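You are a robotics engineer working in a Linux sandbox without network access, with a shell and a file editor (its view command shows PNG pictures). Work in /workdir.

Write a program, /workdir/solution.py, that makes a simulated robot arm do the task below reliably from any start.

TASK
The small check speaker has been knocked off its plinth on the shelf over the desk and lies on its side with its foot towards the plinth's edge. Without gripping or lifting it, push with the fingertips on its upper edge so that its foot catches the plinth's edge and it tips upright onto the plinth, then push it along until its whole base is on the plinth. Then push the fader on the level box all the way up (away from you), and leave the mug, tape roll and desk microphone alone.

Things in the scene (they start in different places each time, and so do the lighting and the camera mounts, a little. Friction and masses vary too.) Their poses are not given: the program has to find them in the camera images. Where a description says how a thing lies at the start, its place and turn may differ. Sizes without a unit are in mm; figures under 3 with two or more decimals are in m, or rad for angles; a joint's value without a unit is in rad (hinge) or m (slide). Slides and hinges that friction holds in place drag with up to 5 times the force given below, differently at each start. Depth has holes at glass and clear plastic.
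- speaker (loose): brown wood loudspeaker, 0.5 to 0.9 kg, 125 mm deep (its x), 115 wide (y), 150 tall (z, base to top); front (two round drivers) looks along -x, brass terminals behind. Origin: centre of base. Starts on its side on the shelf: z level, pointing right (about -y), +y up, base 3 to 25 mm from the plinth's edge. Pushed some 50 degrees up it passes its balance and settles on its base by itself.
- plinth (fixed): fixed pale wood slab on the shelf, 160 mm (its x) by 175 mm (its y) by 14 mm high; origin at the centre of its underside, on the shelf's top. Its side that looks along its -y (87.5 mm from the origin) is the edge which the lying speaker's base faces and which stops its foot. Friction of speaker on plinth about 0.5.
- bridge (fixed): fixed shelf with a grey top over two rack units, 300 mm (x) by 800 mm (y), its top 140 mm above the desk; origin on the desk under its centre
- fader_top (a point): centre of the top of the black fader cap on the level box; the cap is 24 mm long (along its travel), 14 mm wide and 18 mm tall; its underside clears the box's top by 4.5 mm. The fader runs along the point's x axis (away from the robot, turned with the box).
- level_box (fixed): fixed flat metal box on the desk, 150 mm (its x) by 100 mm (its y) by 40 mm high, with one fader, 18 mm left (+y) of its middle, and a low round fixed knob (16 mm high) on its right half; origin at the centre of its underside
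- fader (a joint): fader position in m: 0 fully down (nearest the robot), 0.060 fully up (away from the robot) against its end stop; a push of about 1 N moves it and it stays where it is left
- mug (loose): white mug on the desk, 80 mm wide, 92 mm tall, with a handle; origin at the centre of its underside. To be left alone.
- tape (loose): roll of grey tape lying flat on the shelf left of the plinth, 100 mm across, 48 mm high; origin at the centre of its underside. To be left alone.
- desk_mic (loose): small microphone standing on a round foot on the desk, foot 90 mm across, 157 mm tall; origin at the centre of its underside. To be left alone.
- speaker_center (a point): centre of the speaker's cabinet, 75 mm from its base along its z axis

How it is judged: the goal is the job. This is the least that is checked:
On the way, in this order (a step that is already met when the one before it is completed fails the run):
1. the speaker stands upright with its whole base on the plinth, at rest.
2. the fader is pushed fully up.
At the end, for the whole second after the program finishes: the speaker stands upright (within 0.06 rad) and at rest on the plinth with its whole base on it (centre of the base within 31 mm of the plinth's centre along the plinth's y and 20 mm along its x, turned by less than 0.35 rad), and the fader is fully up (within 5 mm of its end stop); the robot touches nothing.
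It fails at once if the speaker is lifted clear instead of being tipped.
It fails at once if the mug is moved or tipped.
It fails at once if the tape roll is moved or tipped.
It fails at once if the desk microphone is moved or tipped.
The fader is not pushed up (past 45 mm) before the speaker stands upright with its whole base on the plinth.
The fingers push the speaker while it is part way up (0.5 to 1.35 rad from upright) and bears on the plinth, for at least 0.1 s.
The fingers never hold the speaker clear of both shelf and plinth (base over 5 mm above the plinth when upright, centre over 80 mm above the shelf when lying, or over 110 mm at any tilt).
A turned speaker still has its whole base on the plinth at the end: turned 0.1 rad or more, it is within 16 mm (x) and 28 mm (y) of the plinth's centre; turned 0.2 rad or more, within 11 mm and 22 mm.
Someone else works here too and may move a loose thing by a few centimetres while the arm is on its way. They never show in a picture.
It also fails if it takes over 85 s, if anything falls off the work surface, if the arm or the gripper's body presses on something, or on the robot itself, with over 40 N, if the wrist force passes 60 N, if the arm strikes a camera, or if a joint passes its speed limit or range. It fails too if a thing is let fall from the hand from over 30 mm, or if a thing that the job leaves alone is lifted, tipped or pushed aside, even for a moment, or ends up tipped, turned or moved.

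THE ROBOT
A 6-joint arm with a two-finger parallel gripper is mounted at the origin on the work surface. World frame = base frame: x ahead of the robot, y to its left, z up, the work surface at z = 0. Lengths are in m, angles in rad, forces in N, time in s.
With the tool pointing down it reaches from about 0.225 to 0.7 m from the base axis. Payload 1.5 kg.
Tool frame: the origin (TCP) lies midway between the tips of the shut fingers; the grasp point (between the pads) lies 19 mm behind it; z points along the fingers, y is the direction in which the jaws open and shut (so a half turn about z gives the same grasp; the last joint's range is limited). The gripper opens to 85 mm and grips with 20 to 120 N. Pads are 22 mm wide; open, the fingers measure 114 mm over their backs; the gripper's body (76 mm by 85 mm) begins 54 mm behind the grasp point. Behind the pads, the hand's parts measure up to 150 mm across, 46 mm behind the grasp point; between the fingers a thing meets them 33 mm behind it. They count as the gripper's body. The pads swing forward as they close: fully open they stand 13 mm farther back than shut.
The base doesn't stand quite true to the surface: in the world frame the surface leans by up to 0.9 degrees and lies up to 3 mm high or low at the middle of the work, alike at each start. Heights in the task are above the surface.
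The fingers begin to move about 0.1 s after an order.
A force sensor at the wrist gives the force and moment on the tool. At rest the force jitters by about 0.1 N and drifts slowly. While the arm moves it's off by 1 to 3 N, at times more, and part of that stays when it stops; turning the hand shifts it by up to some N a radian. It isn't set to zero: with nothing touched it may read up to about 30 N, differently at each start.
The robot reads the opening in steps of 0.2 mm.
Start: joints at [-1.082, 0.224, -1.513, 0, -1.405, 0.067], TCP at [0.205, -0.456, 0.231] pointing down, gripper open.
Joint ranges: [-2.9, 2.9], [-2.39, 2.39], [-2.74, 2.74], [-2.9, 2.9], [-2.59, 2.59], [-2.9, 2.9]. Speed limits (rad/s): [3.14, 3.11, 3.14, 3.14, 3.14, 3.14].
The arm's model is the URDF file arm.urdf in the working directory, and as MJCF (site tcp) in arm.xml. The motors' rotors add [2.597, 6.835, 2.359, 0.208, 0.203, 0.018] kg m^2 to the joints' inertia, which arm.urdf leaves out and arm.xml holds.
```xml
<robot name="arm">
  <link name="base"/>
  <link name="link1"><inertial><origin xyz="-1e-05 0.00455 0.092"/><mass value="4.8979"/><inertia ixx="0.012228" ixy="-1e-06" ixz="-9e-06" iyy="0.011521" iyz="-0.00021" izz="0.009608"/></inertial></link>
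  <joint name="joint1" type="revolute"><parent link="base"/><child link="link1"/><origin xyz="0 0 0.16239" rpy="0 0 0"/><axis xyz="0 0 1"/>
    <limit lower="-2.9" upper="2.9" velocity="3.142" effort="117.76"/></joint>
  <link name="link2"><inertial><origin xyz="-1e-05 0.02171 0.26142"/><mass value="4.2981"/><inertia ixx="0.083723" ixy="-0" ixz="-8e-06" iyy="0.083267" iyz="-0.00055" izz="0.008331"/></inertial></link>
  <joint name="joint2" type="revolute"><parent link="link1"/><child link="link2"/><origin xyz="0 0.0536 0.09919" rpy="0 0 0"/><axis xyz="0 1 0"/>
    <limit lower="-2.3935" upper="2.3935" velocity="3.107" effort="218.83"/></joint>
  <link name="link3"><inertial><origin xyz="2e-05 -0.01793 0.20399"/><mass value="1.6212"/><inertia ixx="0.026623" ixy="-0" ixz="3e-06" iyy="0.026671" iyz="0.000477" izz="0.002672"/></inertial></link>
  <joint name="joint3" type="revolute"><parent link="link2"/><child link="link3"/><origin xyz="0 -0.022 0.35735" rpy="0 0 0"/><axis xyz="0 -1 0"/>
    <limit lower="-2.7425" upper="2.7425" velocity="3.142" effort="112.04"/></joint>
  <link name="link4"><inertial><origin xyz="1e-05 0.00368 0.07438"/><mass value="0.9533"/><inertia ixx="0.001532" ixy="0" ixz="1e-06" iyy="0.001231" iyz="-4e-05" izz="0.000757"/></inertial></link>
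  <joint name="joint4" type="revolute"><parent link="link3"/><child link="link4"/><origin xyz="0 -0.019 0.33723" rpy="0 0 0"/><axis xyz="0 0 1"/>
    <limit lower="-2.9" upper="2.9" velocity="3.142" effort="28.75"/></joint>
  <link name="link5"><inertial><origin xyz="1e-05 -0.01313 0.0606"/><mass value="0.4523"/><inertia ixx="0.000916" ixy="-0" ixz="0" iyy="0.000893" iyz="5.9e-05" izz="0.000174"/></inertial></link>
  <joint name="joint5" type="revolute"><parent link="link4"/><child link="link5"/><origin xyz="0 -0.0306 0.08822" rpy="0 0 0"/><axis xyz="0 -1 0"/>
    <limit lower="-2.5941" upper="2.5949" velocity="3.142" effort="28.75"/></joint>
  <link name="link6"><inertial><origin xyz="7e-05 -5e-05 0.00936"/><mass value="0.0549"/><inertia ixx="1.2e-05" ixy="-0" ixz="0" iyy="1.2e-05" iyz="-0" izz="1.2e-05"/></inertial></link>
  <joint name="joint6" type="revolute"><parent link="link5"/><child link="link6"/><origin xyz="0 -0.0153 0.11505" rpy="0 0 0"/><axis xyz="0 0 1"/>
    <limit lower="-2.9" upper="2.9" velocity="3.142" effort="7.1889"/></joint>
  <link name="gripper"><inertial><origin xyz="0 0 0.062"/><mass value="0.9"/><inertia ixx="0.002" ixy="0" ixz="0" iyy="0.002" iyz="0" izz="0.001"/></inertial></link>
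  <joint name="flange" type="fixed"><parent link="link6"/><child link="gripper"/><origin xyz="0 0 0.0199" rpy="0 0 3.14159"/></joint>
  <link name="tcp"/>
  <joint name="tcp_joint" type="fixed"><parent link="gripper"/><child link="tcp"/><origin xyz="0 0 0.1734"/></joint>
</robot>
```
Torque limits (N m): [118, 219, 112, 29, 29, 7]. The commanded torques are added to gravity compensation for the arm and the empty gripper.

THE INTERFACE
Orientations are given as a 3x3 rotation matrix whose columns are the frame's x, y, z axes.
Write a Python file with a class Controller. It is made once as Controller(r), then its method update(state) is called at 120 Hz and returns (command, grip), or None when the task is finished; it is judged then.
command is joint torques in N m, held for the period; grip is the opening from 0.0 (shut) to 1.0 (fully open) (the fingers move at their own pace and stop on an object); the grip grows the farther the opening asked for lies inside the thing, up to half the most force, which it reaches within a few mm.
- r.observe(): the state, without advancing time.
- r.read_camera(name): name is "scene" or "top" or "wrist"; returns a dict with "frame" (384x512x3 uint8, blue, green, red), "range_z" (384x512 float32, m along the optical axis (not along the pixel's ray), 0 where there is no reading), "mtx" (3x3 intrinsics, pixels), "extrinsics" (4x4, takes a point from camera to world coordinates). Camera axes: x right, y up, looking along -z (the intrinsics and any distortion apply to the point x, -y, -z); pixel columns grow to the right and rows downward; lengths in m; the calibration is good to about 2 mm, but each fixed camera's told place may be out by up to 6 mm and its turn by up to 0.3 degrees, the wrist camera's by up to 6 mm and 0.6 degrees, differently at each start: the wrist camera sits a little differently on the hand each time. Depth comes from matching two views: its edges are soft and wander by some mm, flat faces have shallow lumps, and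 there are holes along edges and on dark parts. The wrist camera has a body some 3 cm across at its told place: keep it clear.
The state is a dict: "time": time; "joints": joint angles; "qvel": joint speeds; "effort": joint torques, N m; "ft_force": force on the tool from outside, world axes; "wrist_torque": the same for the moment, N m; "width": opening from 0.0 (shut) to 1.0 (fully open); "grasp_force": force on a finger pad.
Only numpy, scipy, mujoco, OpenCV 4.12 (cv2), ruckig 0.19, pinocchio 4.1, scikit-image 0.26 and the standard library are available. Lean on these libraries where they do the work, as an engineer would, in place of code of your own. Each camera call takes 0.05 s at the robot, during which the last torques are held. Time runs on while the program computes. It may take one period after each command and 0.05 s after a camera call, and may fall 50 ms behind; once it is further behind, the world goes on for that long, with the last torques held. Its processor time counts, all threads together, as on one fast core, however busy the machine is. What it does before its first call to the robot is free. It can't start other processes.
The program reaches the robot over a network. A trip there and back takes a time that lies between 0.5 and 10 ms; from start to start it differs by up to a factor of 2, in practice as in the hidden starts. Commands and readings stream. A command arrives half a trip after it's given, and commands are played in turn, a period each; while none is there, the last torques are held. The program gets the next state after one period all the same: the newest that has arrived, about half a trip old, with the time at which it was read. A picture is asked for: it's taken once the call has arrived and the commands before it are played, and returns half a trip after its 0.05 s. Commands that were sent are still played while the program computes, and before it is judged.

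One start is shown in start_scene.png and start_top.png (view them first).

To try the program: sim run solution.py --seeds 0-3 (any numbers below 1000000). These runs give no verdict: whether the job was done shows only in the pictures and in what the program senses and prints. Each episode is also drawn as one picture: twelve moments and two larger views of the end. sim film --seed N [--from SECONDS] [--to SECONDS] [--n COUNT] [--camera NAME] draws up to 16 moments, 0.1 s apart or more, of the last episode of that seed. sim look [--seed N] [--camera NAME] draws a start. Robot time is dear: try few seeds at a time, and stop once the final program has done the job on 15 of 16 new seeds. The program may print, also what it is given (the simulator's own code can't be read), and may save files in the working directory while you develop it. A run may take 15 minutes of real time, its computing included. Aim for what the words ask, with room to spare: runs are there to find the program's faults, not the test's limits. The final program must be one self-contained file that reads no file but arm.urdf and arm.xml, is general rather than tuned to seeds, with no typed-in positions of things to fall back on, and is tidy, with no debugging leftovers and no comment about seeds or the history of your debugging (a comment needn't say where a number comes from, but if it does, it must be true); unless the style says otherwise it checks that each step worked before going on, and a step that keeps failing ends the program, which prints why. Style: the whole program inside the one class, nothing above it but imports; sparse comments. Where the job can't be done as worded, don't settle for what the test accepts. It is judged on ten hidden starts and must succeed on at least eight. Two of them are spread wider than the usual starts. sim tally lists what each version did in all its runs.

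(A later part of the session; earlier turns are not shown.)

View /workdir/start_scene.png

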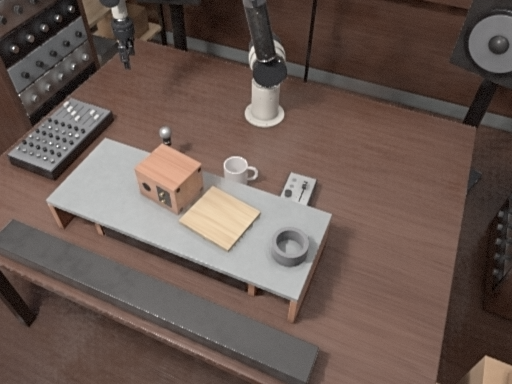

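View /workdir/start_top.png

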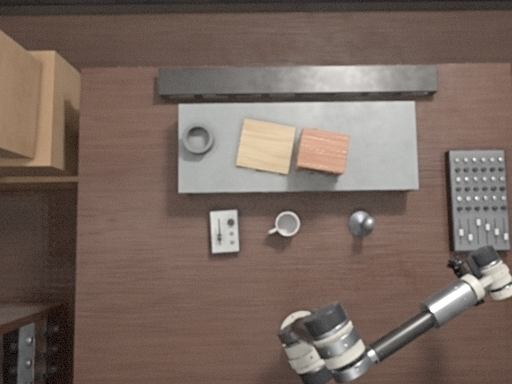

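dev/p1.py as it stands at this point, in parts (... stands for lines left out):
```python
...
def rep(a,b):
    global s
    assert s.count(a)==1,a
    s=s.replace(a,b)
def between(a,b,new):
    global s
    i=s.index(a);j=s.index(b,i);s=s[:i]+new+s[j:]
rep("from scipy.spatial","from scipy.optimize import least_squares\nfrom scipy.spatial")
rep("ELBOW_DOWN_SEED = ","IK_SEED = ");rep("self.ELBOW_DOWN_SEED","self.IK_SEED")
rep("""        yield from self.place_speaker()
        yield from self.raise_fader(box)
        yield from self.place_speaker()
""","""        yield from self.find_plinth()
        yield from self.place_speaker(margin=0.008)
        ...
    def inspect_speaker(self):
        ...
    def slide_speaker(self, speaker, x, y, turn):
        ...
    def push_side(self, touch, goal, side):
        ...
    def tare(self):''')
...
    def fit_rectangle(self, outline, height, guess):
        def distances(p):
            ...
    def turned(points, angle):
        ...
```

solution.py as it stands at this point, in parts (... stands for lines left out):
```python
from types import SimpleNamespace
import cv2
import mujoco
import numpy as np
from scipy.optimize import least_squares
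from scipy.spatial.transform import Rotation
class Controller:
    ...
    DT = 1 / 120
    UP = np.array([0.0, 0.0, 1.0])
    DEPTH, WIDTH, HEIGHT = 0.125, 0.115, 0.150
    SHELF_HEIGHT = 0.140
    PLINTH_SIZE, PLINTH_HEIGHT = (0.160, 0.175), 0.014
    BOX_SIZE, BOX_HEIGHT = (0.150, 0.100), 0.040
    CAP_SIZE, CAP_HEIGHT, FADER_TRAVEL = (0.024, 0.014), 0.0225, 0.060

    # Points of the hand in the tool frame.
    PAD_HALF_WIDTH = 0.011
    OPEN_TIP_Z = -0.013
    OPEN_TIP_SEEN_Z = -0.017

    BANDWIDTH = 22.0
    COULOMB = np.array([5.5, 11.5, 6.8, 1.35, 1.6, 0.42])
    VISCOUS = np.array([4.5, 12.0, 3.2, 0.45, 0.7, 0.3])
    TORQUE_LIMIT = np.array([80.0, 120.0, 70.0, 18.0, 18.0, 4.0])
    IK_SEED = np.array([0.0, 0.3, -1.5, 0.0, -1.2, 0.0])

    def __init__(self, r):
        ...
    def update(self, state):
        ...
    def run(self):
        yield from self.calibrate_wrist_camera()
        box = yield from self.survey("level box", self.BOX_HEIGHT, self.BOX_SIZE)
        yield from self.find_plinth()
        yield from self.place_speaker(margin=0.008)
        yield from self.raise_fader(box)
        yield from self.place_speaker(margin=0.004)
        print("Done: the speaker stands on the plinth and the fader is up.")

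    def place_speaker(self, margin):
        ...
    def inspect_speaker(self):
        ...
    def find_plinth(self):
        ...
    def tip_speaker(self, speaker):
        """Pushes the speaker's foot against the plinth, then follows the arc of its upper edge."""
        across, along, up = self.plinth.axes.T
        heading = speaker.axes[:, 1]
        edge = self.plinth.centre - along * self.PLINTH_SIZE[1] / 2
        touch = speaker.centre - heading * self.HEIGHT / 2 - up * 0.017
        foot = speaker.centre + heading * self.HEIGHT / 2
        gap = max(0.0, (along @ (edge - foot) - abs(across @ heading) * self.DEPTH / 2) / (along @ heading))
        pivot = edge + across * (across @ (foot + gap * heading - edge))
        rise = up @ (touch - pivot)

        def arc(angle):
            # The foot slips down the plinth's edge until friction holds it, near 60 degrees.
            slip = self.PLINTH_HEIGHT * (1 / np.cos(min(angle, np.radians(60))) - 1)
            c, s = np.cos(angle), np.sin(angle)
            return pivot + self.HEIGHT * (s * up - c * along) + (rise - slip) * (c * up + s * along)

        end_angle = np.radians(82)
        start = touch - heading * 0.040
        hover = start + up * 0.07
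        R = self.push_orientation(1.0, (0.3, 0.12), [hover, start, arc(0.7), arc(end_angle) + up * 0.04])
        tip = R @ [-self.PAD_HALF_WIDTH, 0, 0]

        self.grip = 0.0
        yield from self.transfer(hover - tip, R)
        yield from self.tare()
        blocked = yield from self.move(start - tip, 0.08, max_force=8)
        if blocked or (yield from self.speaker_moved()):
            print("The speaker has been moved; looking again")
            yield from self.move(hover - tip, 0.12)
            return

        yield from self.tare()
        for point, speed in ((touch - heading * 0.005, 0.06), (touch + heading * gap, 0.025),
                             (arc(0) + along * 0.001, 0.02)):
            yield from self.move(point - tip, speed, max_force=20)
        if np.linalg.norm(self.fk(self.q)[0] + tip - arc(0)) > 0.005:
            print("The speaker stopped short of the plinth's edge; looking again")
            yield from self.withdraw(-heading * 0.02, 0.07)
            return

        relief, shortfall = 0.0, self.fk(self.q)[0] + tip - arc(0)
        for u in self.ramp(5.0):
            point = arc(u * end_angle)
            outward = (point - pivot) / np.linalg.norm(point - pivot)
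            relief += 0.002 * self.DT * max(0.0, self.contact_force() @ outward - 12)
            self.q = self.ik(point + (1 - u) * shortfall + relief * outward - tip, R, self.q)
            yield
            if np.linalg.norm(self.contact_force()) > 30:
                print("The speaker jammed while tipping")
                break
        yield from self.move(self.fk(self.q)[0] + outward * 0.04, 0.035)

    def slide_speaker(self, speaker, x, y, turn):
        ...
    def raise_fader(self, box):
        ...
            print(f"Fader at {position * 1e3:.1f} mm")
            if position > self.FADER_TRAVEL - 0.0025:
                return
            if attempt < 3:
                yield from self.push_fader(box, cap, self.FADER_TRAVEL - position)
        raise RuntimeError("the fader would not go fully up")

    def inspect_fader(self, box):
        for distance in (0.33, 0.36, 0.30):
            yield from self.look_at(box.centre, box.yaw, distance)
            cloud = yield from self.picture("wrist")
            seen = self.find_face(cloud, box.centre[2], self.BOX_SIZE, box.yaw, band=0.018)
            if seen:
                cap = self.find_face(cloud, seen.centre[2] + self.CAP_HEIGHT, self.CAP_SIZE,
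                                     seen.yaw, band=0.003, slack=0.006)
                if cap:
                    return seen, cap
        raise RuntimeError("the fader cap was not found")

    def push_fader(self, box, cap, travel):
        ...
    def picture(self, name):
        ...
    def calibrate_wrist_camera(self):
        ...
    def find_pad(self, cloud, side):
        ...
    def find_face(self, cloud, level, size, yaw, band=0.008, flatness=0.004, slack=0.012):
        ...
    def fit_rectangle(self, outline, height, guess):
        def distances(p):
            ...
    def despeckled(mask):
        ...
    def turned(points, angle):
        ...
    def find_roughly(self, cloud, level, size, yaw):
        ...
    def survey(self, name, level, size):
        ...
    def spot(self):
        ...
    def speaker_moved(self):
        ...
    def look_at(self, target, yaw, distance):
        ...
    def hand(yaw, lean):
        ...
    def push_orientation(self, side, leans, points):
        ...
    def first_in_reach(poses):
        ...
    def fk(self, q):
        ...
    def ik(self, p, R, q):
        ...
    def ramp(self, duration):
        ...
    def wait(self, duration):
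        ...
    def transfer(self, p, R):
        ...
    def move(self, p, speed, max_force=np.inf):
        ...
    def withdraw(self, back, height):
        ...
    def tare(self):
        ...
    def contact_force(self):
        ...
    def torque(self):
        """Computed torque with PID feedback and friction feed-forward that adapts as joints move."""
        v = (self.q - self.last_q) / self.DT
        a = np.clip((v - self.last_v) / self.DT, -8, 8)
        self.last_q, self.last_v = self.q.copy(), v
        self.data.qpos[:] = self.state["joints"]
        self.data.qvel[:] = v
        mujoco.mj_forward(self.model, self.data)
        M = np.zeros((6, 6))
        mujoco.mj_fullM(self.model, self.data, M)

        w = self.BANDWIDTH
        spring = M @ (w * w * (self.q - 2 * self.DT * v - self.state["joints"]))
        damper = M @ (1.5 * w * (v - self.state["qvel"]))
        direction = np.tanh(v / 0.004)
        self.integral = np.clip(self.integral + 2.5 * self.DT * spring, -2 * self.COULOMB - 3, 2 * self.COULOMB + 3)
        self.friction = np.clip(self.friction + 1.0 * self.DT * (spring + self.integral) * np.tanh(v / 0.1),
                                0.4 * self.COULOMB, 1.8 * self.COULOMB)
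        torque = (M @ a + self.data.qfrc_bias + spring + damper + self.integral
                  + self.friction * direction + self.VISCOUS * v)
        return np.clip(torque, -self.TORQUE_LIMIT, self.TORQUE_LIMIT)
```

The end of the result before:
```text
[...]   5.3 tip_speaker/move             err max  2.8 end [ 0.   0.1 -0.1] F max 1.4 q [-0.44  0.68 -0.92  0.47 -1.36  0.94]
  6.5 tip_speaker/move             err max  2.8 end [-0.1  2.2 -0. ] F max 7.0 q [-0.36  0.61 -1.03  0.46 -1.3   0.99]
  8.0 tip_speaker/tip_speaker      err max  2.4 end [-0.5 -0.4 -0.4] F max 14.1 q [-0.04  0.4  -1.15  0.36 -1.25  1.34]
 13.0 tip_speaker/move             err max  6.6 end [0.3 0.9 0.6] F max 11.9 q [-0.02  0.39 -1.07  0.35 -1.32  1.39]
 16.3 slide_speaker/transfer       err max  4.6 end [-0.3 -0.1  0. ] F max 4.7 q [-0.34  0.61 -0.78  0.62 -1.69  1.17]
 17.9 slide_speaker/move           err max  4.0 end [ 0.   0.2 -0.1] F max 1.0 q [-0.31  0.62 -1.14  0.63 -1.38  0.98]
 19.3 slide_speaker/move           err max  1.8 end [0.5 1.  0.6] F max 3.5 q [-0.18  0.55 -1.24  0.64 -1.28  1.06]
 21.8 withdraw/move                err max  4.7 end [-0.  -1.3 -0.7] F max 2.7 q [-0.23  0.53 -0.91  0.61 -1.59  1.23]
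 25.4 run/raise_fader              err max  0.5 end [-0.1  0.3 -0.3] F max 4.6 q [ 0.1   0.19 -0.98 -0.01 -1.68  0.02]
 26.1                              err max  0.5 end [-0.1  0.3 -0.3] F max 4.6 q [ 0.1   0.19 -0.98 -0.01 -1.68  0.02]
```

```bash
cd /workdir; cat > dev/p6.py <<'E'
exec(open('dev/p1.py').read().split('rep("from scipy')[0])
rep("""        yield from self.raise_fader(box)
""","""        yield from self.hover_over(box)
        yield from self.raise_fader(box)
        yield from self.hover_over(box)
""")
rep("    def inspect_fader",'''    def hover_over(self, box):
        """A stop high enough that the way to and from the shelf passes above the speaker."""
        yield from self.look_at(box.centre, box.yaw, 0.48)

    def inspect_fader''')
rep("""        self.integral = np.clip(self.integral + 2.5 * self.DT * spring, -2 * self.COULOMB - 3, 2 * self.COULOMB + 3)
        self.friction = np.clip(self.friction + 1.0 * self.DT * (spring""","""        windup = 2 * self.COULOMB + 3
        self.integral = np.clip(self.integral + 2.5 * self.DT * spring, -windup, windup)
        self.friction = np.clip(self.friction + self.DT * (spring""")
rep("    OPEN_TIP_SEEN_Z = -0.017\n","    OPEN_TIP_SEEN_Z = -0.017  # the edge the camera sees lies behind the point that touches\n")
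rep("""        relief, shortfall = 0.0""","""        # The arc widens whenever the fingers press too hard towards the pivot.
        relief, shortfall = 0.0""")
open('solution.py','w').write(s)
E
python3 dev/p6.py; cat solution.py; awk 'length>115' solution.py
```

```bash
cd /workdir; sim run solution.py --seeds 100-103
```

```text
from types import SimpleNamespace

import cv2
import mujoco
import numpy as np
from scipy.optimize import least_squares
from scipy.spatial.transform import Rotation


class Controller:
    """Tips the speaker onto its plinth, slides it to the middle, then pushes the fader up.

    The job is a generator that advances the joint reference by one period per yield.
    """

    DT = 1 / 120
    UP = np.array([0.0, 0.0, 1.0])

    DEPTH, WIDTH, HEIGHT = 0.125, 0.115, 0.150
    SHELF_HEIGHT = 0.140
    PLINTH_SIZE, PLINTH_HEIGHT = (0.160, 0.175), 0.014
    BOX_SIZE, BOX_HEIGHT = (0.150, 0.100), 0.040
    CAP_SIZE, CAP_HEIGHT, FADER_TRAVEL = (0.024, 0.014), 0.0225, 0.060

    # Points of the hand in the tool frame.
    PAD_HALF_WIDTH = 0.011
    OPEN_TIP_Z = -0.013
    OPEN_TIP_SEEN_Z = -0.017  # the edge the camera sees lies behind the point that touches

    BANDWIDTH = 22.0
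    COULOMB = np.array([5.5, 11.5, 6.8, 1.35, 1.6, 0.42])
    VISCOUS = np.array([4.5, 12.0, 3.2, 0.45, 0.7, 0.3])
    TORQUE_LIMIT = np.array([80.0, 120.0, 70.0, 18.0, 18.0, 4.0])
    IK_SEED = np.array([0.0, 0.3, -1.5, 0.0, -1.2, 0.0])

    def __init__(self, r):
        self.r = r
        self.model = mujoco.MjModel.from_xml_path("arm.xml")
        self.model.opt.gravity[:] = 0
        self.data = mujoco.MjData(self.model)
        self.state = r.observe()
        self.q = np.array(self.state["joints"])
        self.last_q = self.q.copy()
        self.last_v = np.zeros(6)
        self.integral = np.zeros(6)
        self.friction = self.COULOMB.copy()
        self.force = np.array(self.state["ft_force"])
        self.force_zero = self.force.copy()
        self.grip = 1.0
        self.camera_error = np.zeros(3)
        self.camera_pose = None
        self.plinth = None
        self.last_spot = None
        self.job = self.run()

    def update(self, state):
        self.state = state
        self.force += 0.3 * (state["ft_force"] - self.force)
        try:
            next(self.job)
        except StopIteration:
            return None
        except RuntimeError as why:
            print(f"Stopped: {why}")
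            return None
        return self.torque(), self.grip

    # ---- The job ----

    def run(self):
        yield from self.calibrate_wrist_camera()
        box = yield from self.survey("level box", self.BOX_HEIGHT, self.BOX_SIZE)
        yield from self.find_plinth()
        yield from self.place_speaker(margin=0.008)
        yield from self.hover_over(box)
        yield from self.raise_fader(box)
        yield from self.hover_over(box)
        yield from self.place_speaker(margin=0.004)
        print("Done: the speaker stands on the plinth and the fader is up.")

    def place_speaker(self, margin):
        """Works until the speaker is seen upright with its base this far inside the plinth."""
        tips = slides = 0
        while True:
            lying, upright = yield from self.inspect_speaker()
            if upright:
                x, y, _ = self.plinth.axes.T @ (upright.centre - self.plinth.centre)
                turn = upright.yaw - self.plinth.yaw
                footprint = abs(self.plinth.axes.T @ upright.axes)[:2, :2] @ [self.DEPTH, self.WIDTH]
                room = min((self.PLINTH_SIZE - footprint) / 2 - np.abs([x, y]))
                print(f"Speaker upright at x {x * 1e3:.0f} mm, y {y * 1e3:.0f} mm, turned {turn:.2f} rad")
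                if room > (margin if slides < 2 else margin / 2):
                    return
                slides += 1
                if slides > 4:
                    raise RuntimeError("the speaker would not slide to the middle of the plinth")
                yield from self.slide_speaker(upright, x, y, turn)
            elif lying:
                tips += 1
                if tips > 4:
                    raise RuntimeError("the speaker would not tip upright")
                yield from self.tip_speaker(lying)
            else:
                raise RuntimeError("the speaker is seen neither lying nor upright")

    def inspect_speaker(self):
        """Looks down on the speaker; gives its upper face as (lying, upright)."""
        plinth, level = self.plinth, self.plinth.centre[2]
        for offset, distance in ((-0.08, 0.43), (-0.11, 0.49)):
            yield from self.look_at(plinth.centre + plinth.axes @ [0, offset, 0.06], plinth.yaw, distance)
            self.last_spot = yield from self.spot()
            cloud = yield from self.picture("wrist")
            lying = self.find_face(cloud, level - self.PLINTH_HEIGHT + self.WIDTH,
                                   (self.DEPTH, self.HEIGHT), plinth.yaw)
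            upright = self.find_face(cloud, level + self.HEIGHT, (self.DEPTH, self.WIDTH), plinth.yaw)
            if lying or upright:
                break
        return lying, upright

    def find_plinth(self):
        for distance in (0.43, 0.46, 0.49):
            speaker = yield from self.survey(
                "lying speaker", self.SHELF_HEIGHT + self.WIDTH, (self.DEPTH, self.HEIGHT))
            yield from self.look_at(speaker.centre + speaker.axes @ [0, 0.11, -0.05], speaker.yaw, distance)
            cloud = yield from self.picture("wrist")
            heights = cloud[..., 2]
            shelf = np.median(heights[abs(heights - self.SHELF_HEIGHT) < 0.012])
            self.plinth = self.find_face(
                cloud, shelf + self.PLINTH_HEIGHT, self.PLINTH_SIZE, speaker.yaw, band=0.006)
            if self.plinth:
                return
        raise RuntimeError("the plinth was not found")

    def tip_speaker(self, speaker):
        """Pushes the speaker's foot against the plinth, then follows the arc of its upper edge."""
        across, along, up = self.plinth.axes.T
        heading = speaker.axes[:, 1]
        edge = self.plinth.centre - along * self.PLINTH_SIZE[1] / 2
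        touch = speaker.centre - heading * self.HEIGHT / 2 - up * 0.017
        foot = speaker.centre + heading * self.HEIGHT / 2
        gap = max(0.0, (along @ (edge - foot) - abs(across @ heading) * self.DEPTH / 2) / (along @ heading))
        pivot = edge + across * (across @ (foot + gap * heading - edge))
        rise = up @ (touch - pivot)

        def arc(angle):
            # The foot slips down the plinth's edge until friction holds it, near 60 degrees.
            slip = self.PLINTH_HEIGHT * (1 / np.cos(min(angle, np.radians(60))) - 1)
            c, s = np.cos(angle), np.sin(angle)
            return pivot + self.HEIGHT * (s * up - c * along) + (rise - slip) * (c * up + s * along)

        end_angle = np.radians(82)
        start = touch - heading * 0.040
        hover = start + up * 0.07
        R = self.push_orientation(1.0, (0.3, 0.12), [hover, start, arc(0.7), arc(end_angle) + up * 0.04])
        tip = R @ [-self.PAD_HALF_WIDTH, 0, 0]

        self.grip = 0.0
        yield from self.transfer(hover - tip, R)
        yield from self.tare()
        blocked = yield from self.move(start - tip, 0.08, max_force=8)
        if blocked or (yield from self.speaker_moved()):
            print("The speaker has been moved; looking again")
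            yield from self.move(hover - tip, 0.12)
            return

        yield from self.tare()
        for point, speed in ((touch - heading * 0.005, 0.06), (touch + heading * gap, 0.025),
                             (arc(0) + along * 0.001, 0.02)):
            yield from self.move(point - tip, speed, max_force=20)
        if np.linalg.norm(self.fk(self.q)[0] + tip - arc(0)) > 0.005:
            print("The speaker stopped short of the plinth's edge; looking again")
            yield from self.withdraw(-heading * 0.02, 0.07)
            return

        # The arc widens whenever the fingers press too hard towards the pivot.
        relief, shortfall = 0.0, self.fk(self.q)[0] + tip - arc(0)
        for u in self.ramp(5.0):
            point = arc(u * end_angle)
            outward = (point - pivot) / np.linalg.norm(point - pivot)
            relief += 0.002 * self.DT * max(0.0, self.contact_force() @ outward - 12)
            self.q = self.ik(point + (1 - u) * shortfall + relief * outward - tip, R, self.q)
            yield
            if np.linalg.norm(self.contact_force()) > 30:
                print("The speaker jammed while tipping")
                break
        yield from self.move(self.fk(self.q)[0] + outward * 0.04, 0.035)

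    def slide_speaker(self, speaker, x, y, turn):
        """Pushes a side with both open fingers, which squares the speaker up and can steer it.

        The push goes a little past the plinth's middle where steering needs the distance.
        """
        side = 1.0 if y < 0 else -1.0
        run = np.clip(max(abs(x) / 0.45, abs(turn) * 0.15), abs(y), abs(y) + 0.014)
        drift = -np.clip(x, -0.55 * run, 0.55 * run)
        across, along, up = self.plinth.axes.T
        touch = speaker.centre - side * speaker.axes[:, 1] * self.WIDTH / 2 + up * (0.055 - self.HEIGHT)
        goal = speaker.centre + side * along * (run - self.WIDTH / 2) + across * drift
        goal[2] = touch[2] + 0.001
        ahead = side * along
        start = touch - ahead * 0.025
        hover = np.append((start - ahead * 0.02)[:2], self.plinth.centre[2] + self.HEIGHT + 0.06)
        R = self.push_orientation(side, (0.55,), [hover, start, goal])
        tip = R @ [-self.PAD_HALF_WIDTH, 0, self.OPEN_TIP_Z]
        self.grip = 1.0
        yield from self.transfer(hover - tip, R)
        yield from self.tare()
        if not (yield from self.move(start - tip, 0.12, max_force=8)):
            yield from self.tare()
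            yield from self.move(touch - tip, 0.04, max_force=20)
            yield from self.move(goal - tip, 0.03, max_force=20)
        yield from self.withdraw(-ahead * 0.03, hover[2] - tip[2] - self.fk(self.q)[0][2])

    def raise_fader(self, box):
        for attempt in range(4):
            box, cap = yield from self.inspect_fader(box)
            position = box.axes[:, 0] @ (cap.centre - box.centre) + self.FADER_TRAVEL / 2
            print(f"Fader at {position * 1e3:.1f} mm")
            if position > self.FADER_TRAVEL - 0.0025:
                return
            if attempt < 3:
                yield from self.push_fader(box, cap, self.FADER_TRAVEL - position)
        raise RuntimeError("the fader would not go fully up")

    def hover_over(self, box):
        """A stop high enough that the way to and from the shelf passes above the speaker."""
        yield from self.look_at(box.centre, box.yaw, 0.48)

    def inspect_fader(self, box):
        for distance in (0.33, 0.36, 0.30):
            yield from self.look_at(box.centre, box.yaw, distance)
            cloud = yield from self.picture("wrist")
            seen = self.find_face(cloud, box.centre[2], self.BOX_SIZE, box.yaw, band=0.018)
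            if seen:
                cap = self.find_face(cloud, seen.centre[2] + self.CAP_HEIGHT, self.CAP_SIZE,
                                     seen.yaw, band=0.003, slack=0.006)
                if cap:
                    return seen, cap
        raise RuntimeError("the fader cap was not found")

    def push_fader(self, box, cap, travel):
        ahead = box.axes[:, 0]
        R = self.hand(box.yaw, 0.3)
        tip = R @ [self.PAD_HALF_WIDTH, 0, 0]
        touch = cap.centre - ahead * self.CAP_SIZE[0] / 2 - self.UP * 0.009
        start = touch - ahead * 0.015
        self.grip = 0.0
        yield from self.transfer(start + self.UP * 0.10 - tip, R)
        yield from self.tare()
        if not (yield from self.move(start - tip, 0.08, max_force=8)):
            yield from self.tare()
            yield from self.move(touch + ahead * (travel - 0.004) - tip, 0.04, max_force=15)
            yield from self.move(touch + ahead * (travel + 0.008) - tip, 0.01, max_force=10)
        yield from self.withdraw(-ahead * 0.015, 0.10)

    # ---- Seeing ----

    def picture(self, name):
        """World point of every pixel, NaN where there is no depth."""
        yield from self.wait(0.25 if name == "wrist" else 0.1)
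        shot = self.r.read_camera(name)
        depth = shot["range_z"]
        depth = np.where(depth > 0, depth, cv2.medianBlur(depth, 5))
        if name != "wrist":
            depth = cv2.medianBlur(depth, 5)
        depth[depth <= 0] = np.nan
        K, T = shot["mtx"], shot["extrinsics"]
        rows, cols = np.indices(depth.shape)
        rays = np.dstack([(cols - K[0, 2]) / K[0, 0], (K[1, 2] - rows) / K[1, 1], -np.ones(depth.shape)])
        origin = T[:3, 3]
        if name == "wrist":
            p, R = self.fk(self.state["joints"])
            origin = origin - R @ self.camera_error
            self.camera_pose = (R.T @ (origin - p), R.T @ T[:3, :3])
        cloud = (rays * depth[..., None]) @ T[:3, :3].T + origin
        yield from self.wait(0.05)
        return cloud

    def calibrate_wrist_camera(self):
        """Finds the camera's mounting error from where it sees the open pads."""
        for _ in range(3):
            cloud = yield from self.picture("wrist")
            p, R = self.fk(self.state["joints"])
            cloud = (cloud - p) @ R
            pads = [self.find_pad(cloud, side) for side in (1, -1)]
            if all(pad is not None for pad in pads):
                error = np.mean(pads, axis=0) - [self.PAD_HALF_WIDTH, 0, self.OPEN_TIP_SEEN_Z]
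                if np.linalg.norm(error) < 0.015:
                    self.camera_error = error
                    return
        raise RuntimeError("the wrist camera does not see the fingertips where they should be")

    def find_pad(self, cloud, side):
        """The inner tip corner of a pad, on the camera's side, in the tool frame."""
        finger = self.despeckled((cloud[..., 2] < 0.02) & (side * cloud[..., 1] > 0.02))
        points = cloud[cv2.erode(finger, np.ones((5, 5))) > 0]
        points = points[points[:, 2] > -0.05]
        if len(points) < 200:
            return None
        points = points[points[:, 2] > np.percentile(points[:, 2], 99) - 0.025]
        x = np.median(points[points[:, 0] > np.percentile(points[:, 0], 85) - 0.001, 0])
        y = np.median(points[points[:, 0] < x - 0.005, 1])
        tip_row = np.argmax(finger.sum(axis=1) >= 8)
        eye = self.camera_pose[0]
        rays = cloud[tip_row][finger[tip_row] > 0] - eye
        return np.array([x, y, eye[2] + (x - eye[0]) * np.median(rays[:, 2] / rays[:, 0])])

    def find_face(self, cloud, level, size, yaw, band=0.008, flatness=0.004, slack=0.012):
        """The level rectangle of this size near this height whose x axis is nearest to yaw."""
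        mask = self.despeckled(abs(cloud[..., 2] - level) < band)
        count, labels, stats, _ = cv2.connectedComponentsWithStats(mask, connectivity=4)
        best = None
        for label in 1 + np.argsort(-stats[1:count, cv2.CC_STAT_AREA])[:8]:
            patch = labels == label
            height = np.median(cloud[patch, 2])
            patch = self.despeckled(patch & (abs(cloud[..., 2] - height) < flatness))
            if patch.sum() < 60:
                continue
            contours, _ = cv2.findContours(patch, cv2.RETR_EXTERNAL, cv2.CHAIN_APPROX_NONE)
            cols, rows = max(contours, key=len)[:, 0].T
            outline = cloud[rows, cols, :2]
            centre, _, angle = cv2.minAreaRect(np.float32(outline))
            angle = yaw + (np.radians(angle) - yaw + np.pi / 4) % (np.pi / 2) - np.pi / 4
            extent = np.ptp(self.turned(outline, -angle), axis=0)
            misfit = abs(extent - size).max()
            if misfit < slack:
                slack, best = misfit, (outline, height, np.r_[centre, angle, extent])
        return best and self.fit_rectangle(*best)

    def fit_rectangle(self, outline, height, guess):
        def distances(p):
            return (abs(self.turned(outline - p[:2], -p[2])) - p[3:] / 2).max(axis=1)

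        x, y, yaw = least_squares(distances, guess, loss="soft_l1", f_scale=0.001, max_nfev=15).x[:3]
        axes = Rotation.from_euler("z", yaw).as_matrix()
        return SimpleNamespace(centre=np.array([x, y, height]), yaw=yaw, axes=axes)

    @staticmethod
    def despeckled(mask):
        return cv2.morphologyEx(np.uint8(mask), cv2.MORPH_OPEN, np.ones((3, 3)))

    @staticmethod
    def turned(points, angle):
        c, s = np.cos(angle), np.sin(angle)
        return points @ np.array([[c, s], [-s, c]])

    def find_roughly(self, cloud, level, size, yaw):
        return self.find_face(cloud, level, size, yaw, band=0.02, flatness=0.014, slack=0.025)

    def survey(self, name, level, size):
        for camera in ("top", "top", "scene", "top"):
            cloud = yield from self.picture(camera)
            for yaw in (0.0, 0.7, -0.7):
                face = self.find_roughly(cloud, level, size, yaw)
                if face:
                    return face
        raise RuntimeError(f"the {name} was not found")

    def spot(self):
        """The lying speaker in the scene camera, from which the hand does not hide it."""
        cloud = yield from self.picture("scene")
        level = self.plinth.centre[2] - self.PLINTH_HEIGHT + self.WIDTH
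        return self.find_roughly(cloud, level, (self.DEPTH, self.HEIGHT), self.plinth.yaw)

    def speaker_moved(self):
        before, now = self.last_spot, (yield from self.spot())
        if before and now:
            return np.linalg.norm(now.centre - before.centre) > 0.010
        return before is not None

    def look_at(self, target, yaw, distance):
        """Puts the target in the part of the wrist picture that the open fingers leave free."""
        eye, axes = self.camera_pose
        ray = axes @ [0, np.sin(0.15), -np.cos(0.15)]
        options = [self.hand(yaw, lean) for lean in np.arange(0.3, 0.75, 0.1)]
        poses = [(target - R @ (ray * distance + eye), R) for R in options]
        self.grip = 1.0
        yield from self.transfer(*poses[self.first_in_reach(poses)])

    # ---- Moving ----

    @staticmethod
    def hand(yaw, lean):
        """Tool pointing down with its camera side towards yaw, the fingertips leaning that way."""
        return Rotation.from_euler("xyz", [np.pi, -lean, yaw]).as_matrix()

    def push_orientation(self, side, leans, points):
        """Tool leaning into a push along the plinth's y, camera behind, and outwards as reach needs."""
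        options = [Rotation.from_rotvec(-outward * self.plinth.axes[:, 1]).as_matrix()
                   @ self.hand(self.plinth.yaw - side * np.pi / 2, -lean)
                   for lean in leans for outward in np.arange(0.0, 0.75, 0.1)]
        return options[self.first_in_reach([(points, R) for R in options])]

    @staticmethod
    def first_in_reach(poses):
        """Picks an early (points, R) that keeps the wrist well inside the straight arm's 0.78 m."""
        reach = [np.linalg.norm(np.atleast_2d(points) - 0.308 * R[:, 2] - [0, 0, 0.262], axis=1).max()
                 for points, R in poses]
        return np.argmin(np.arange(len(poses)) + 400 * np.maximum(0, np.array(reach) - 0.735))

    def fk(self, q):
        self.data.qpos[:] = q
        mujoco.mj_kinematics(self.model, self.data)
        return self.data.site_xpos[0].copy(), self.data.site_xmat[0].reshape(3, 3).copy()

    def ik(self, p, R, q):
        q, J = q.copy(), np.zeros((6, 6))
        for _ in range(60):
            at, facing = self.fk(q)
            error = np.r_[p - at, Rotation.from_matrix(R @ facing.T).as_rotvec()]
            if abs(error).max() < 1e-7:
                if np.all(abs(q) < self.model.jnt_range[:, 1] - 0.05):
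                    return q
                break
            mujoco.mj_comPos(self.model, self.data)
            mujoco.mj_jacSite(self.model, self.data, J[:3], J[3:], 0)
            step = J.T @ np.linalg.solve(J @ J.T + 1e-6 * np.eye(6), error)
            q += step * min(1.0, 0.3 / abs(step).max())
        raise RuntimeError(f"the arm cannot reach {np.round(p, 3)}")

    def ramp(self, duration):
        t = np.linspace(0, 1, int(duration / self.DT) + 1)[1:]
        return t ** 3 * (10 - 15 * t + 6 * t * t)

    def wait(self, duration):
        for _ in range(round(duration / self.DT)):
            yield

    def transfer(self, p, R):
        """Joint-space move between poses above everything."""
        seed = self.IK_SEED.copy()
        seed[0] = np.arctan2(p[1], p[0])
        start, change = self.q, self.ik(p, R, seed) - self.q
        span = abs(change * [1, 1, 1, 0.7, 0.7, 0.7]).max()
        for u in self.ramp(max(1.3 * span, 1.6 * np.sqrt(span), 0.2)):
            self.q = start + u * change
            yield

    def move(self, p, speed, max_force=np.inf):
        """Straight move at a mean speed; returns True if it stopped on the force limit."""
        start, R = self.fk(self.q)
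        for u in self.ramp(max(np.linalg.norm(p - start) / speed, 0.4)):
            self.q = self.ik(start + u * (p - start), R, self.q)
            yield
            if np.linalg.norm(self.contact_force()) > max_force:
                self.last_v[:] = 0
                return True
        return False

    def withdraw(self, back, height):
        yield from self.move(self.fk(self.q)[0] + back, 0.06)
        yield from self.move(self.fk(self.q)[0] + self.UP * height, 0.15)

    def tare(self):
        yield from self.wait(0.15)
        self.force_zero = self.force.copy()

    def contact_force(self):
        return self.force - self.force_zero

    def torque(self):
        """Computed torque with PID feedback and friction feed-forward that adapts as joints move."""
        v = (self.q - self.last_q) / self.DT
        a = np.clip((v - self.last_v) / self.DT, -8, 8)
        self.last_q, self.last_v = self.q.copy(), v
        self.data.qpos[:] = self.state["joints"]
        self.data.qvel[:] = v
        mujoco.mj_forward(self.model, self.data)
        M = np.zeros((6, 6))
        mujoco.mj_fullM(self.model, self.data, M)

        w = self.BANDWIDTH
        spring = M @ (w * w * (self.q - 2 * self.DT * v - self.state["joints"]))
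        damper = M @ (1.5 * w * (v - self.state["qvel"]))
        direction = np.tanh(v / 0.004)
        windup = 2 * self.COULOMB + 3
        self.integral = np.clip(self.integral + 2.5 * self.DT * spring, -windup, windup)
        self.friction = np.clip(self.friction + self.DT * (spring + self.integral) * np.tanh(v / 0.1),
                                0.4 * self.COULOMB, 1.8 * self.COULOMB)
        torque = (M @ a + self.data.qfrc_bias + spring + damper + self.integral
                  + self.friction * direction + self.VISCOUS * v)
        return np.clip(torque, -self.TORQUE_LIMIT, self.TORQUE_LIMIT)
```

```text
seed 100: ran (39.15 s, 0.19 s of it while the program computed)
  peaks (forces smoothed over 0.04 s; joint_speed as a share of its limit): {'wrist_N': 14.58, 'joint_speed': 0.52}
  printed:
    Speaker upright at x 11 mm, y -59 mm, turned -0.00 rad
    Speaker upright at x 1 mm, y -5 mm, turned -0.00 rad
    Fader at 14.9 mm
    Fader at 59.6 mm
    Speaker upright at x 1 mm, y -5 mm, turned -0.01 rad
    Done: the speaker stands on the plinth and the fader is up.
seed 101: ran (39.56 s, 0.17 s of it while the program computed)
  peaks (forces smoothed over 0.04 s; joint_speed as a share of its limit): {'wrist_N': 13.66, 'joint_speed': 0.52}
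  printed:
    Speaker upright at x -3 mm, y -58 mm, turned 0.00 rad
    Speaker upright at x -1 mm, y -4 mm, turned 0.01 rad
    Fader at 13.0 mm
    Fader at 60.0 mm
    Speaker upright at x -2 mm, y -4 mm, turned 0.01 rad
    Done: the speaker stands on the plinth and the fader is up.
seed 102: ran (38.82 s, 0.17 s of it while the program computed)
  peaks (forces smoothed over 0.04 s; joint_speed as a share of its limit): {'wrist_N': 14.53, 'joint_speed': 0.51}
  printed:
    Speaker upright at x -0 mm, y -60 mm, turned 0.01 rad
    Speaker upright at x -1 mm, y -5 mm, turned 0.01 rad
    Fader at 12.3 mm
    Fader at 60.1 mm
    Speaker upright at x -1 mm, y -5 mm, turned 0.01 rad
    Done: the speaker stands on the plinth and the fader is up.
seed 103: ran (39.15 s, 0.05 s of it while the program computed)
  peaks (forces smoothed over 0.04 s; joint_speed as a share of its limit): {'wrist_N': 13.73, 'joint_speed': 0.52}
  printed:
    Speaker upright at x 5 mm, y -61 mm, turned 0.01 rad
    Speaker upright at x 0 mm, y -5 mm, turned 0.00 rad
    Fader at 18.2 mm
    Fader at 60.2 mm
    Speaker upright at x -0 mm, y -5 mm, turned -0.00 rad
    Done: the speaker stands on the plinth and the fader is up.
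seed 100 drawn, picture: /workdir/pics/film_27_100.png
seed 101 drawn, picture: /workdir/pics/film_27_101.png
seed 102 drawn, picture: /workdir/pics/film_27_102.png
seed 103 drawn, picture: /workdir/pics/film_27_103.png
4 run
```

```bash
cd /workdir; sim run solution.py --seeds 104-109 | grep -v drawn
```

```bash
cd /workdir; sim run solution.py --seeds 110-115 | grep -v drawn; ls pics
```

```text
seed 104: ran (39.48 s, 0.28 s of it while the program computed)
  peaks (forces smoothed over 0.04 s; joint_speed as a share of its limit): {'wrist_N': 14.99, 'joint_speed': 0.53}
  printed:
    Speaker upright at x -2 mm, y -59 mm, turned -0.00 rad
    Speaker upright at x -0 mm, y -5 mm, turned 0.00 rad
    Fader at 15.9 mm
    Fader at 59.7 mm
    Speaker upright at x -0 mm, y -4 mm, turned 0.00 rad
    Done: the speaker stands on the plinth and the fader is up.
seed 105: ran (39.54 s, 0.28 s of it while the program computed)
  peaks (forces smoothed over 0.04 s; joint_speed as a share of its limit): {'wrist_N': 14.08, 'joint_speed': 0.52}
  printed:
    Speaker upright at x 1 mm, y -59 mm, turned 0.00 rad
    Speaker upright at x -1 mm, y -3 mm, turned 0.01 rad
    Fader at 12.3 mm
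    Fader at 60.1 mm
    Speaker upright at x -2 mm, y -3 mm, turned 0.01 rad
    Done: the speaker stands on the plinth and the fader is up.
seed 106: ran (39.63 s, 0.33 s of it while the program computed)
  peaks (forces smoothed over 0.04 s; joint_speed as a share of its limit): {'wrist_N': 13.34, 'joint_speed': 0.51}
  printed:
    Speaker upright at x -9 mm, y -60 mm, turned 0.01 rad
    Speaker upright at x -0 mm, y -3 mm, turned -0.00 rad
    Fader at 10.7 mm
    Fader at 59.7 mm
    Speaker upright at x 0 mm, y -3 mm, turned -0.00 rad
    Done: the speaker stands on the plinth and the fader is up.
seed 107: ran (39.98 s, 0.34 s of it while the program computed)
  peaks (forces smoothed over 0.04 s; joint_speed as a share of its limit): {'wrist_N': 11.66, 'joint_speed': 0.52}
  printed:
    Speaker upright at x 11 mm, y -59 mm, turned -0.00 rad
    Speaker upright at x -0 mm, y -2 mm, turned 0.01 rad
    Fader at 1.7 mm
    Fader at 60.1 mm
    Speaker upright at x -1 mm, y -2 mm, turned 0.01 rad
    Done: the speaker stands on the plinth and the fader is up.
seed 108: ran (39.52 s)
  peaks (forces smoothed over 0.04 s; joint_speed as a share of its limit): {'wrist_N': 15.46, 'joint_speed': 0.53}
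  printed:
    Speaker upright at x 10 mm, y -54 mm, turned 0.00 rad
    Speaker upright at x 0 mm, y -4 mm, turned -0.00 rad
    Fader at 14.1 mm
    Fader at 59.4 mm
    Speaker upright at x 1 mm, y -4 mm, turned -0.00 rad
    Done: the speaker stands on the plinth and the fader is up.
seed 109: ran (39.11 s)
  peaks (forces smoothed over 0.04 s; joint_speed as a share of its limit): {'wrist_N': 17.64, 'joint_speed': 0.52}
  printed:
    Speaker upright at x -0 mm, y -53 mm, turned -0.00 rad
    Speaker upright at x 0 mm, y -5 mm, turned -0.01 rad
    Fader at 8.5 mm
    Fader at 59.7 mm
    Speaker upright at x 0 mm, y -5 mm, turned -0.01 rad
    Done: the speaker stands on the plinth and the fader is up.
6 run
```

```text
seed 110: ran (39.87 s, 0.12 s of it while the program computed)
  peaks (forces smoothed over 0.04 s; joint_speed as a share of its limit): {'wrist_N': 14.64, 'joint_speed': 0.52}
  printed:
    Speaker upright at x 4 mm, y -56 mm, turned -0.00 rad
    Speaker upright at x 0 mm, y -4 mm, turned 0.00 rad
    Fader at 13.9 mm
    Fader at 59.2 mm
    Speaker upright at x 0 mm, y -4 mm, turned 0.01 rad
    Done: the speaker stands on the plinth and the fader is up.
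seed 111: ran (39.4 s, 0.07 s of it while the program computed)
  peaks (forces smoothed over 0.04 s; joint_speed as a share of its limit): {'wrist_N': 10.69, 'joint_speed': 0.53}
  printed:
    Speaker upright at x 9 mm, y -59 mm, turned -0.00 rad
    Speaker upright at x -0 mm, y -3 mm, turned 0.01 rad
    Fader at 14.8 mm
    Fader at 59.8 mm
    Speaker upright at x -0 mm, y -3 mm, turned 0.01 rad
    Done: the speaker stands on the plinth and the fader is up.
seed 112: ran (39.45 s, 0.05 s of it while the program computed)
  peaks (forces smoothed over 0.04 s; joint_speed as a share of its limit): {'wrist_N': 14.45, 'joint_speed': 0.51}
  printed:
    Speaker upright at x -7 mm, y -56 mm, turned 0.00 rad
    Speaker upright at x -1 mm, y -3 mm, turned 0.01 rad
    Fader at 19.7 mm
    Fader at 59.1 mm
    Speaker upright at x -1 mm, y -4 mm, turned 0.01 rad
    Done: the speaker stands on the plinth and the fader is up.
seed 113: ran (39.48 s, 0.07 s of it while the program computed)
  peaks (forces smoothed over 0.04 s; joint_speed as a share of its limit): {'wrist_N': 16.1, 'joint_speed': 0.5}
  printed:
    Speaker upright at x -6 mm, y -54 mm, turned 0.00 rad
    Speaker upright at x -1 mm, y -7 mm, turned 0.00 rad
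    Fader at 4.2 mm
    Fader at 60.2 mm
    Speaker upright at x -1 mm, y -6 mm, turned -0.00 rad
    Done: the speaker stands on the plinth and the fader is up.
seed 114: ran (39.08 s)
  peaks (forces smoothed over 0.04 s; joint_speed as a share of its limit): {'wrist_N': 10.74, 'joint_speed': 0.52}
  printed:
    Speaker upright at x -1 mm, y -60 mm, turned 0.01 rad
    Speaker upright at x -1 mm, y -4 mm, turned 0.01 rad
    Fader at 18.4 mm
    Fader at 59.6 mm
    Speaker upright at x -1 mm, y -4 mm, turned 0.01 rad
    Done: the speaker stands on the plinth and the fader is up.
seed 115: ran (39.48 s)
  peaks (forces smoothed over 0.04 s; joint_speed as a share of its limit): {'wrist_N': 14.54, 'joint_speed': 0.52}
  printed:
    Speaker upright at x -4 mm, y -58 mm, turned 0.01 rad
    Speaker upright at x 0 mm, y -3 mm, turned 0.00 rad
    Fader at 17.4 mm
    Fader at 59.7 mm
    Speaker upright at x -0 mm, y -3 mm, turned 0.00 rad
    Done: the speaker stands on the plinth and the fader is up.
6 run
a.png
b.png
film_14_0.png
film_15_0.png
film_19_1.png
film_19_2.png
film_19_3.png
film_19_4.png
film_20_5.png
film_21_2.png
film_22_5.png
film_23_6.png
film_27_100.png
film_27_101.png
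film_27_102.png
film_27_103.png
film_33_104.png
film_33_105.png
film_33_106.png
film_33_107.png
film_33_108.png
film_33_109.png
film_39_110.png
film_39_111.png
film_39_112.png
film_39_113.png
film_39_114.png
film_39_115.png
part_0_0.png
```

```bash
cd /workdir; cat > dev/v.py <<'E'
import cv2,glob,numpy as np
fs=sorted(glob.glob('pics/film_*_1[01][0-9].png'),key=lambda f:f[-7:]);A=[];B=[]
for f in fs:
    im=cv2.imread(f);a=im[0:225,0:300];b=im[450:675,900:1200]
    d=np.uint8(np.clip(cv2.GaussianBlur(cv2.absdiff(a,b),(3,3),0).astype(int)*4,0,255))
    t=np.hstack([a[50:200,30:230],d[50:200,30:230]]);cv2.putText(t,f[-7:-4],(2,12),0,.45,(0,255,255));A.append(t)
    t=im[675+60:675+300,600+130:600+510].copy();cv2.putText(t,f[-7:-4],(2,12),0,.45,(0,255,255));B.append(t)
g=lambda L:np.vstack([np.hstack(L[i:i+4]) for i in range(0,16,4)])
cv2.imwrite('pics/a.png',g(A));cv2.imwrite('pics/b.png',g(B))
E
python3 dev/v.py; sim tally solution.py
```

View /workdir/pics/a.png

View /workdir/pics/b.png

```text
version 1, dev/grab.py: 12 runs, on seeds 0-11; peak wrist force 0 N, highest fall 0 mm, largest shift of a thing to be left alone 0 mm
version 2, dev/exp1.py: 1 runs, on seeds 0; peak wrist force 0 N, highest fall 0 mm, largest shift of a thing to be left alone 0 mm
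version 3, dev/exp1.py: 1 runs, on seeds 0; peak wrist force 5 N, highest fall 0 mm, largest shift of a thing to be left alone 0 mm
version 4, dev/dbg.py: 1 runs, on seeds 0; peak wrist force 14 N, highest fall 0 mm, largest shift of a thing to be left alone 0 mm
version 5, dev/dbg.py: 4 runs, on seeds 1-4; peak wrist force 15 N, highest fall 0 mm, largest shift of a thing to be left alone 0 mm
version 6, dev/dbg.py: 1 runs, on seeds 5; peak wrist force 14 N, highest fall 4 mm, largest shift of a thing to be left alone 0 mm
version 7, dev/dbg.py: 1 runs, on seeds 2; peak wrist force 15 N, highest fall 0 mm, largest shift of a thing to be left alone 0 mm
version 8, dev/dbg.py: 1 runs, on seeds 5; peak wrist force 17 N, highest fall 6 mm, largest shift of a thing to be left alone 0 mm
version 9, dev/dbg.py: 1 runs, on seeds 6; peak wrist force 14 N, highest fall 0 mm, largest shift of a thing to be left alone 0 mm
version 10, solution.py as it stands: 16 runs, on seeds 100-115; peak wrist force 18 N, highest fall 0 mm, largest shift of a thing to be left alone 0 mm
```

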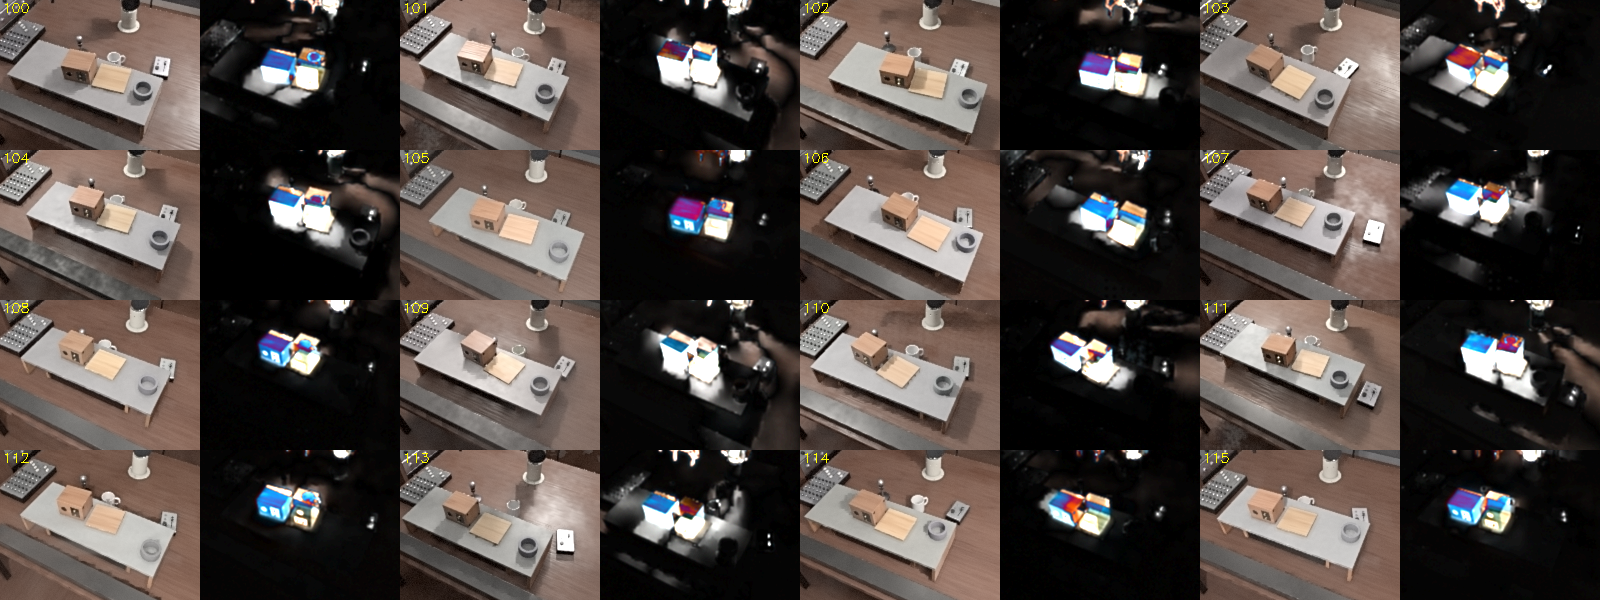

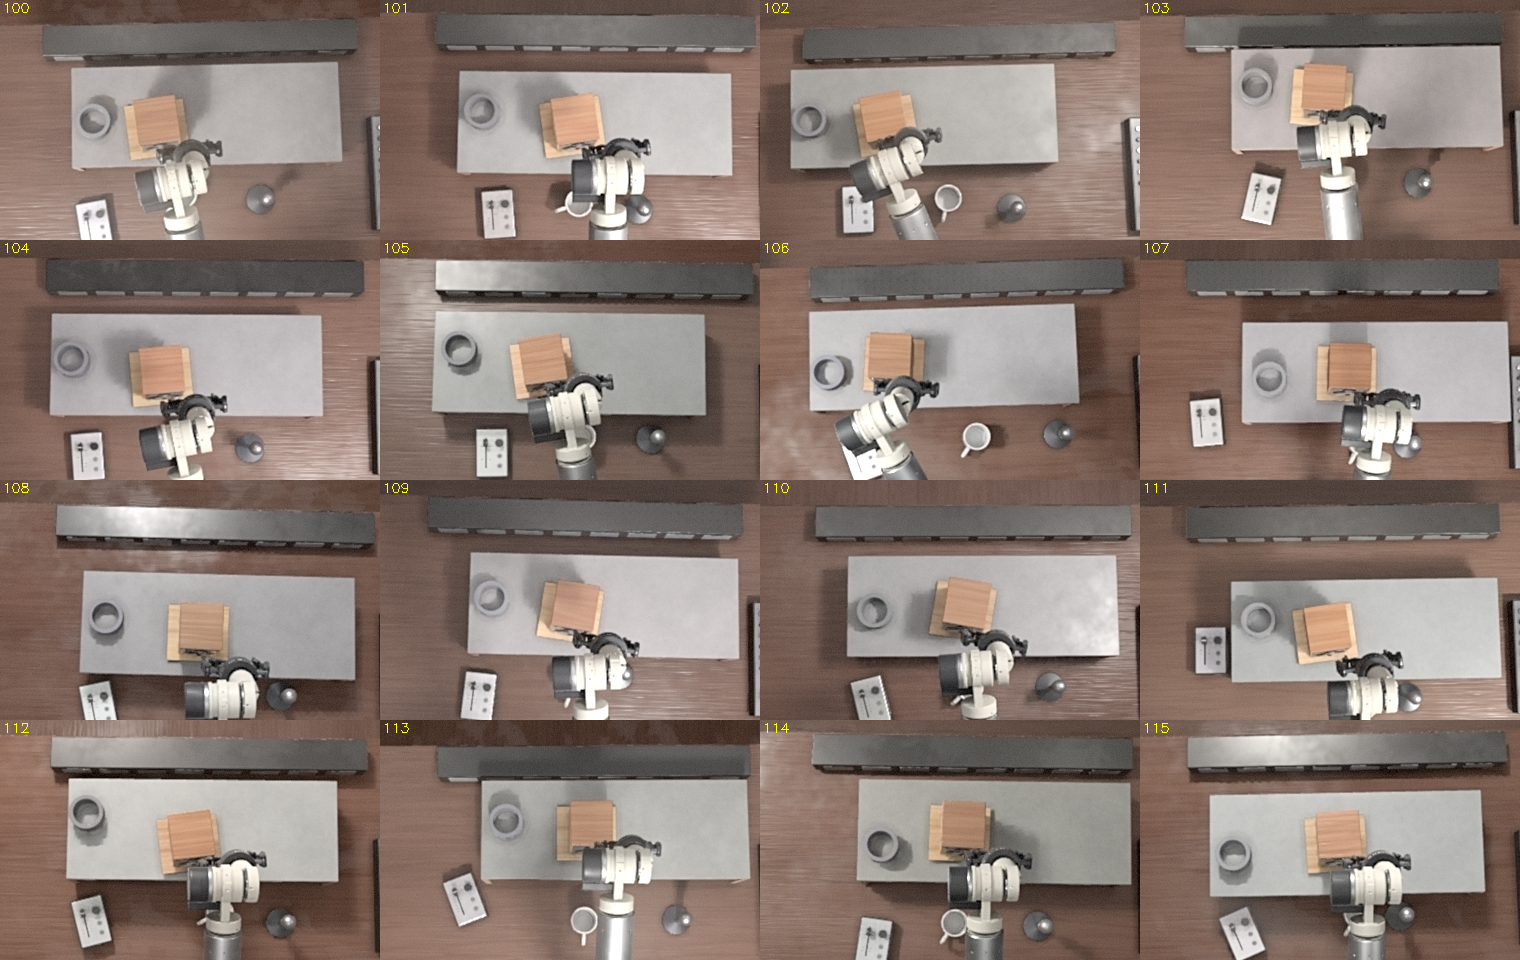

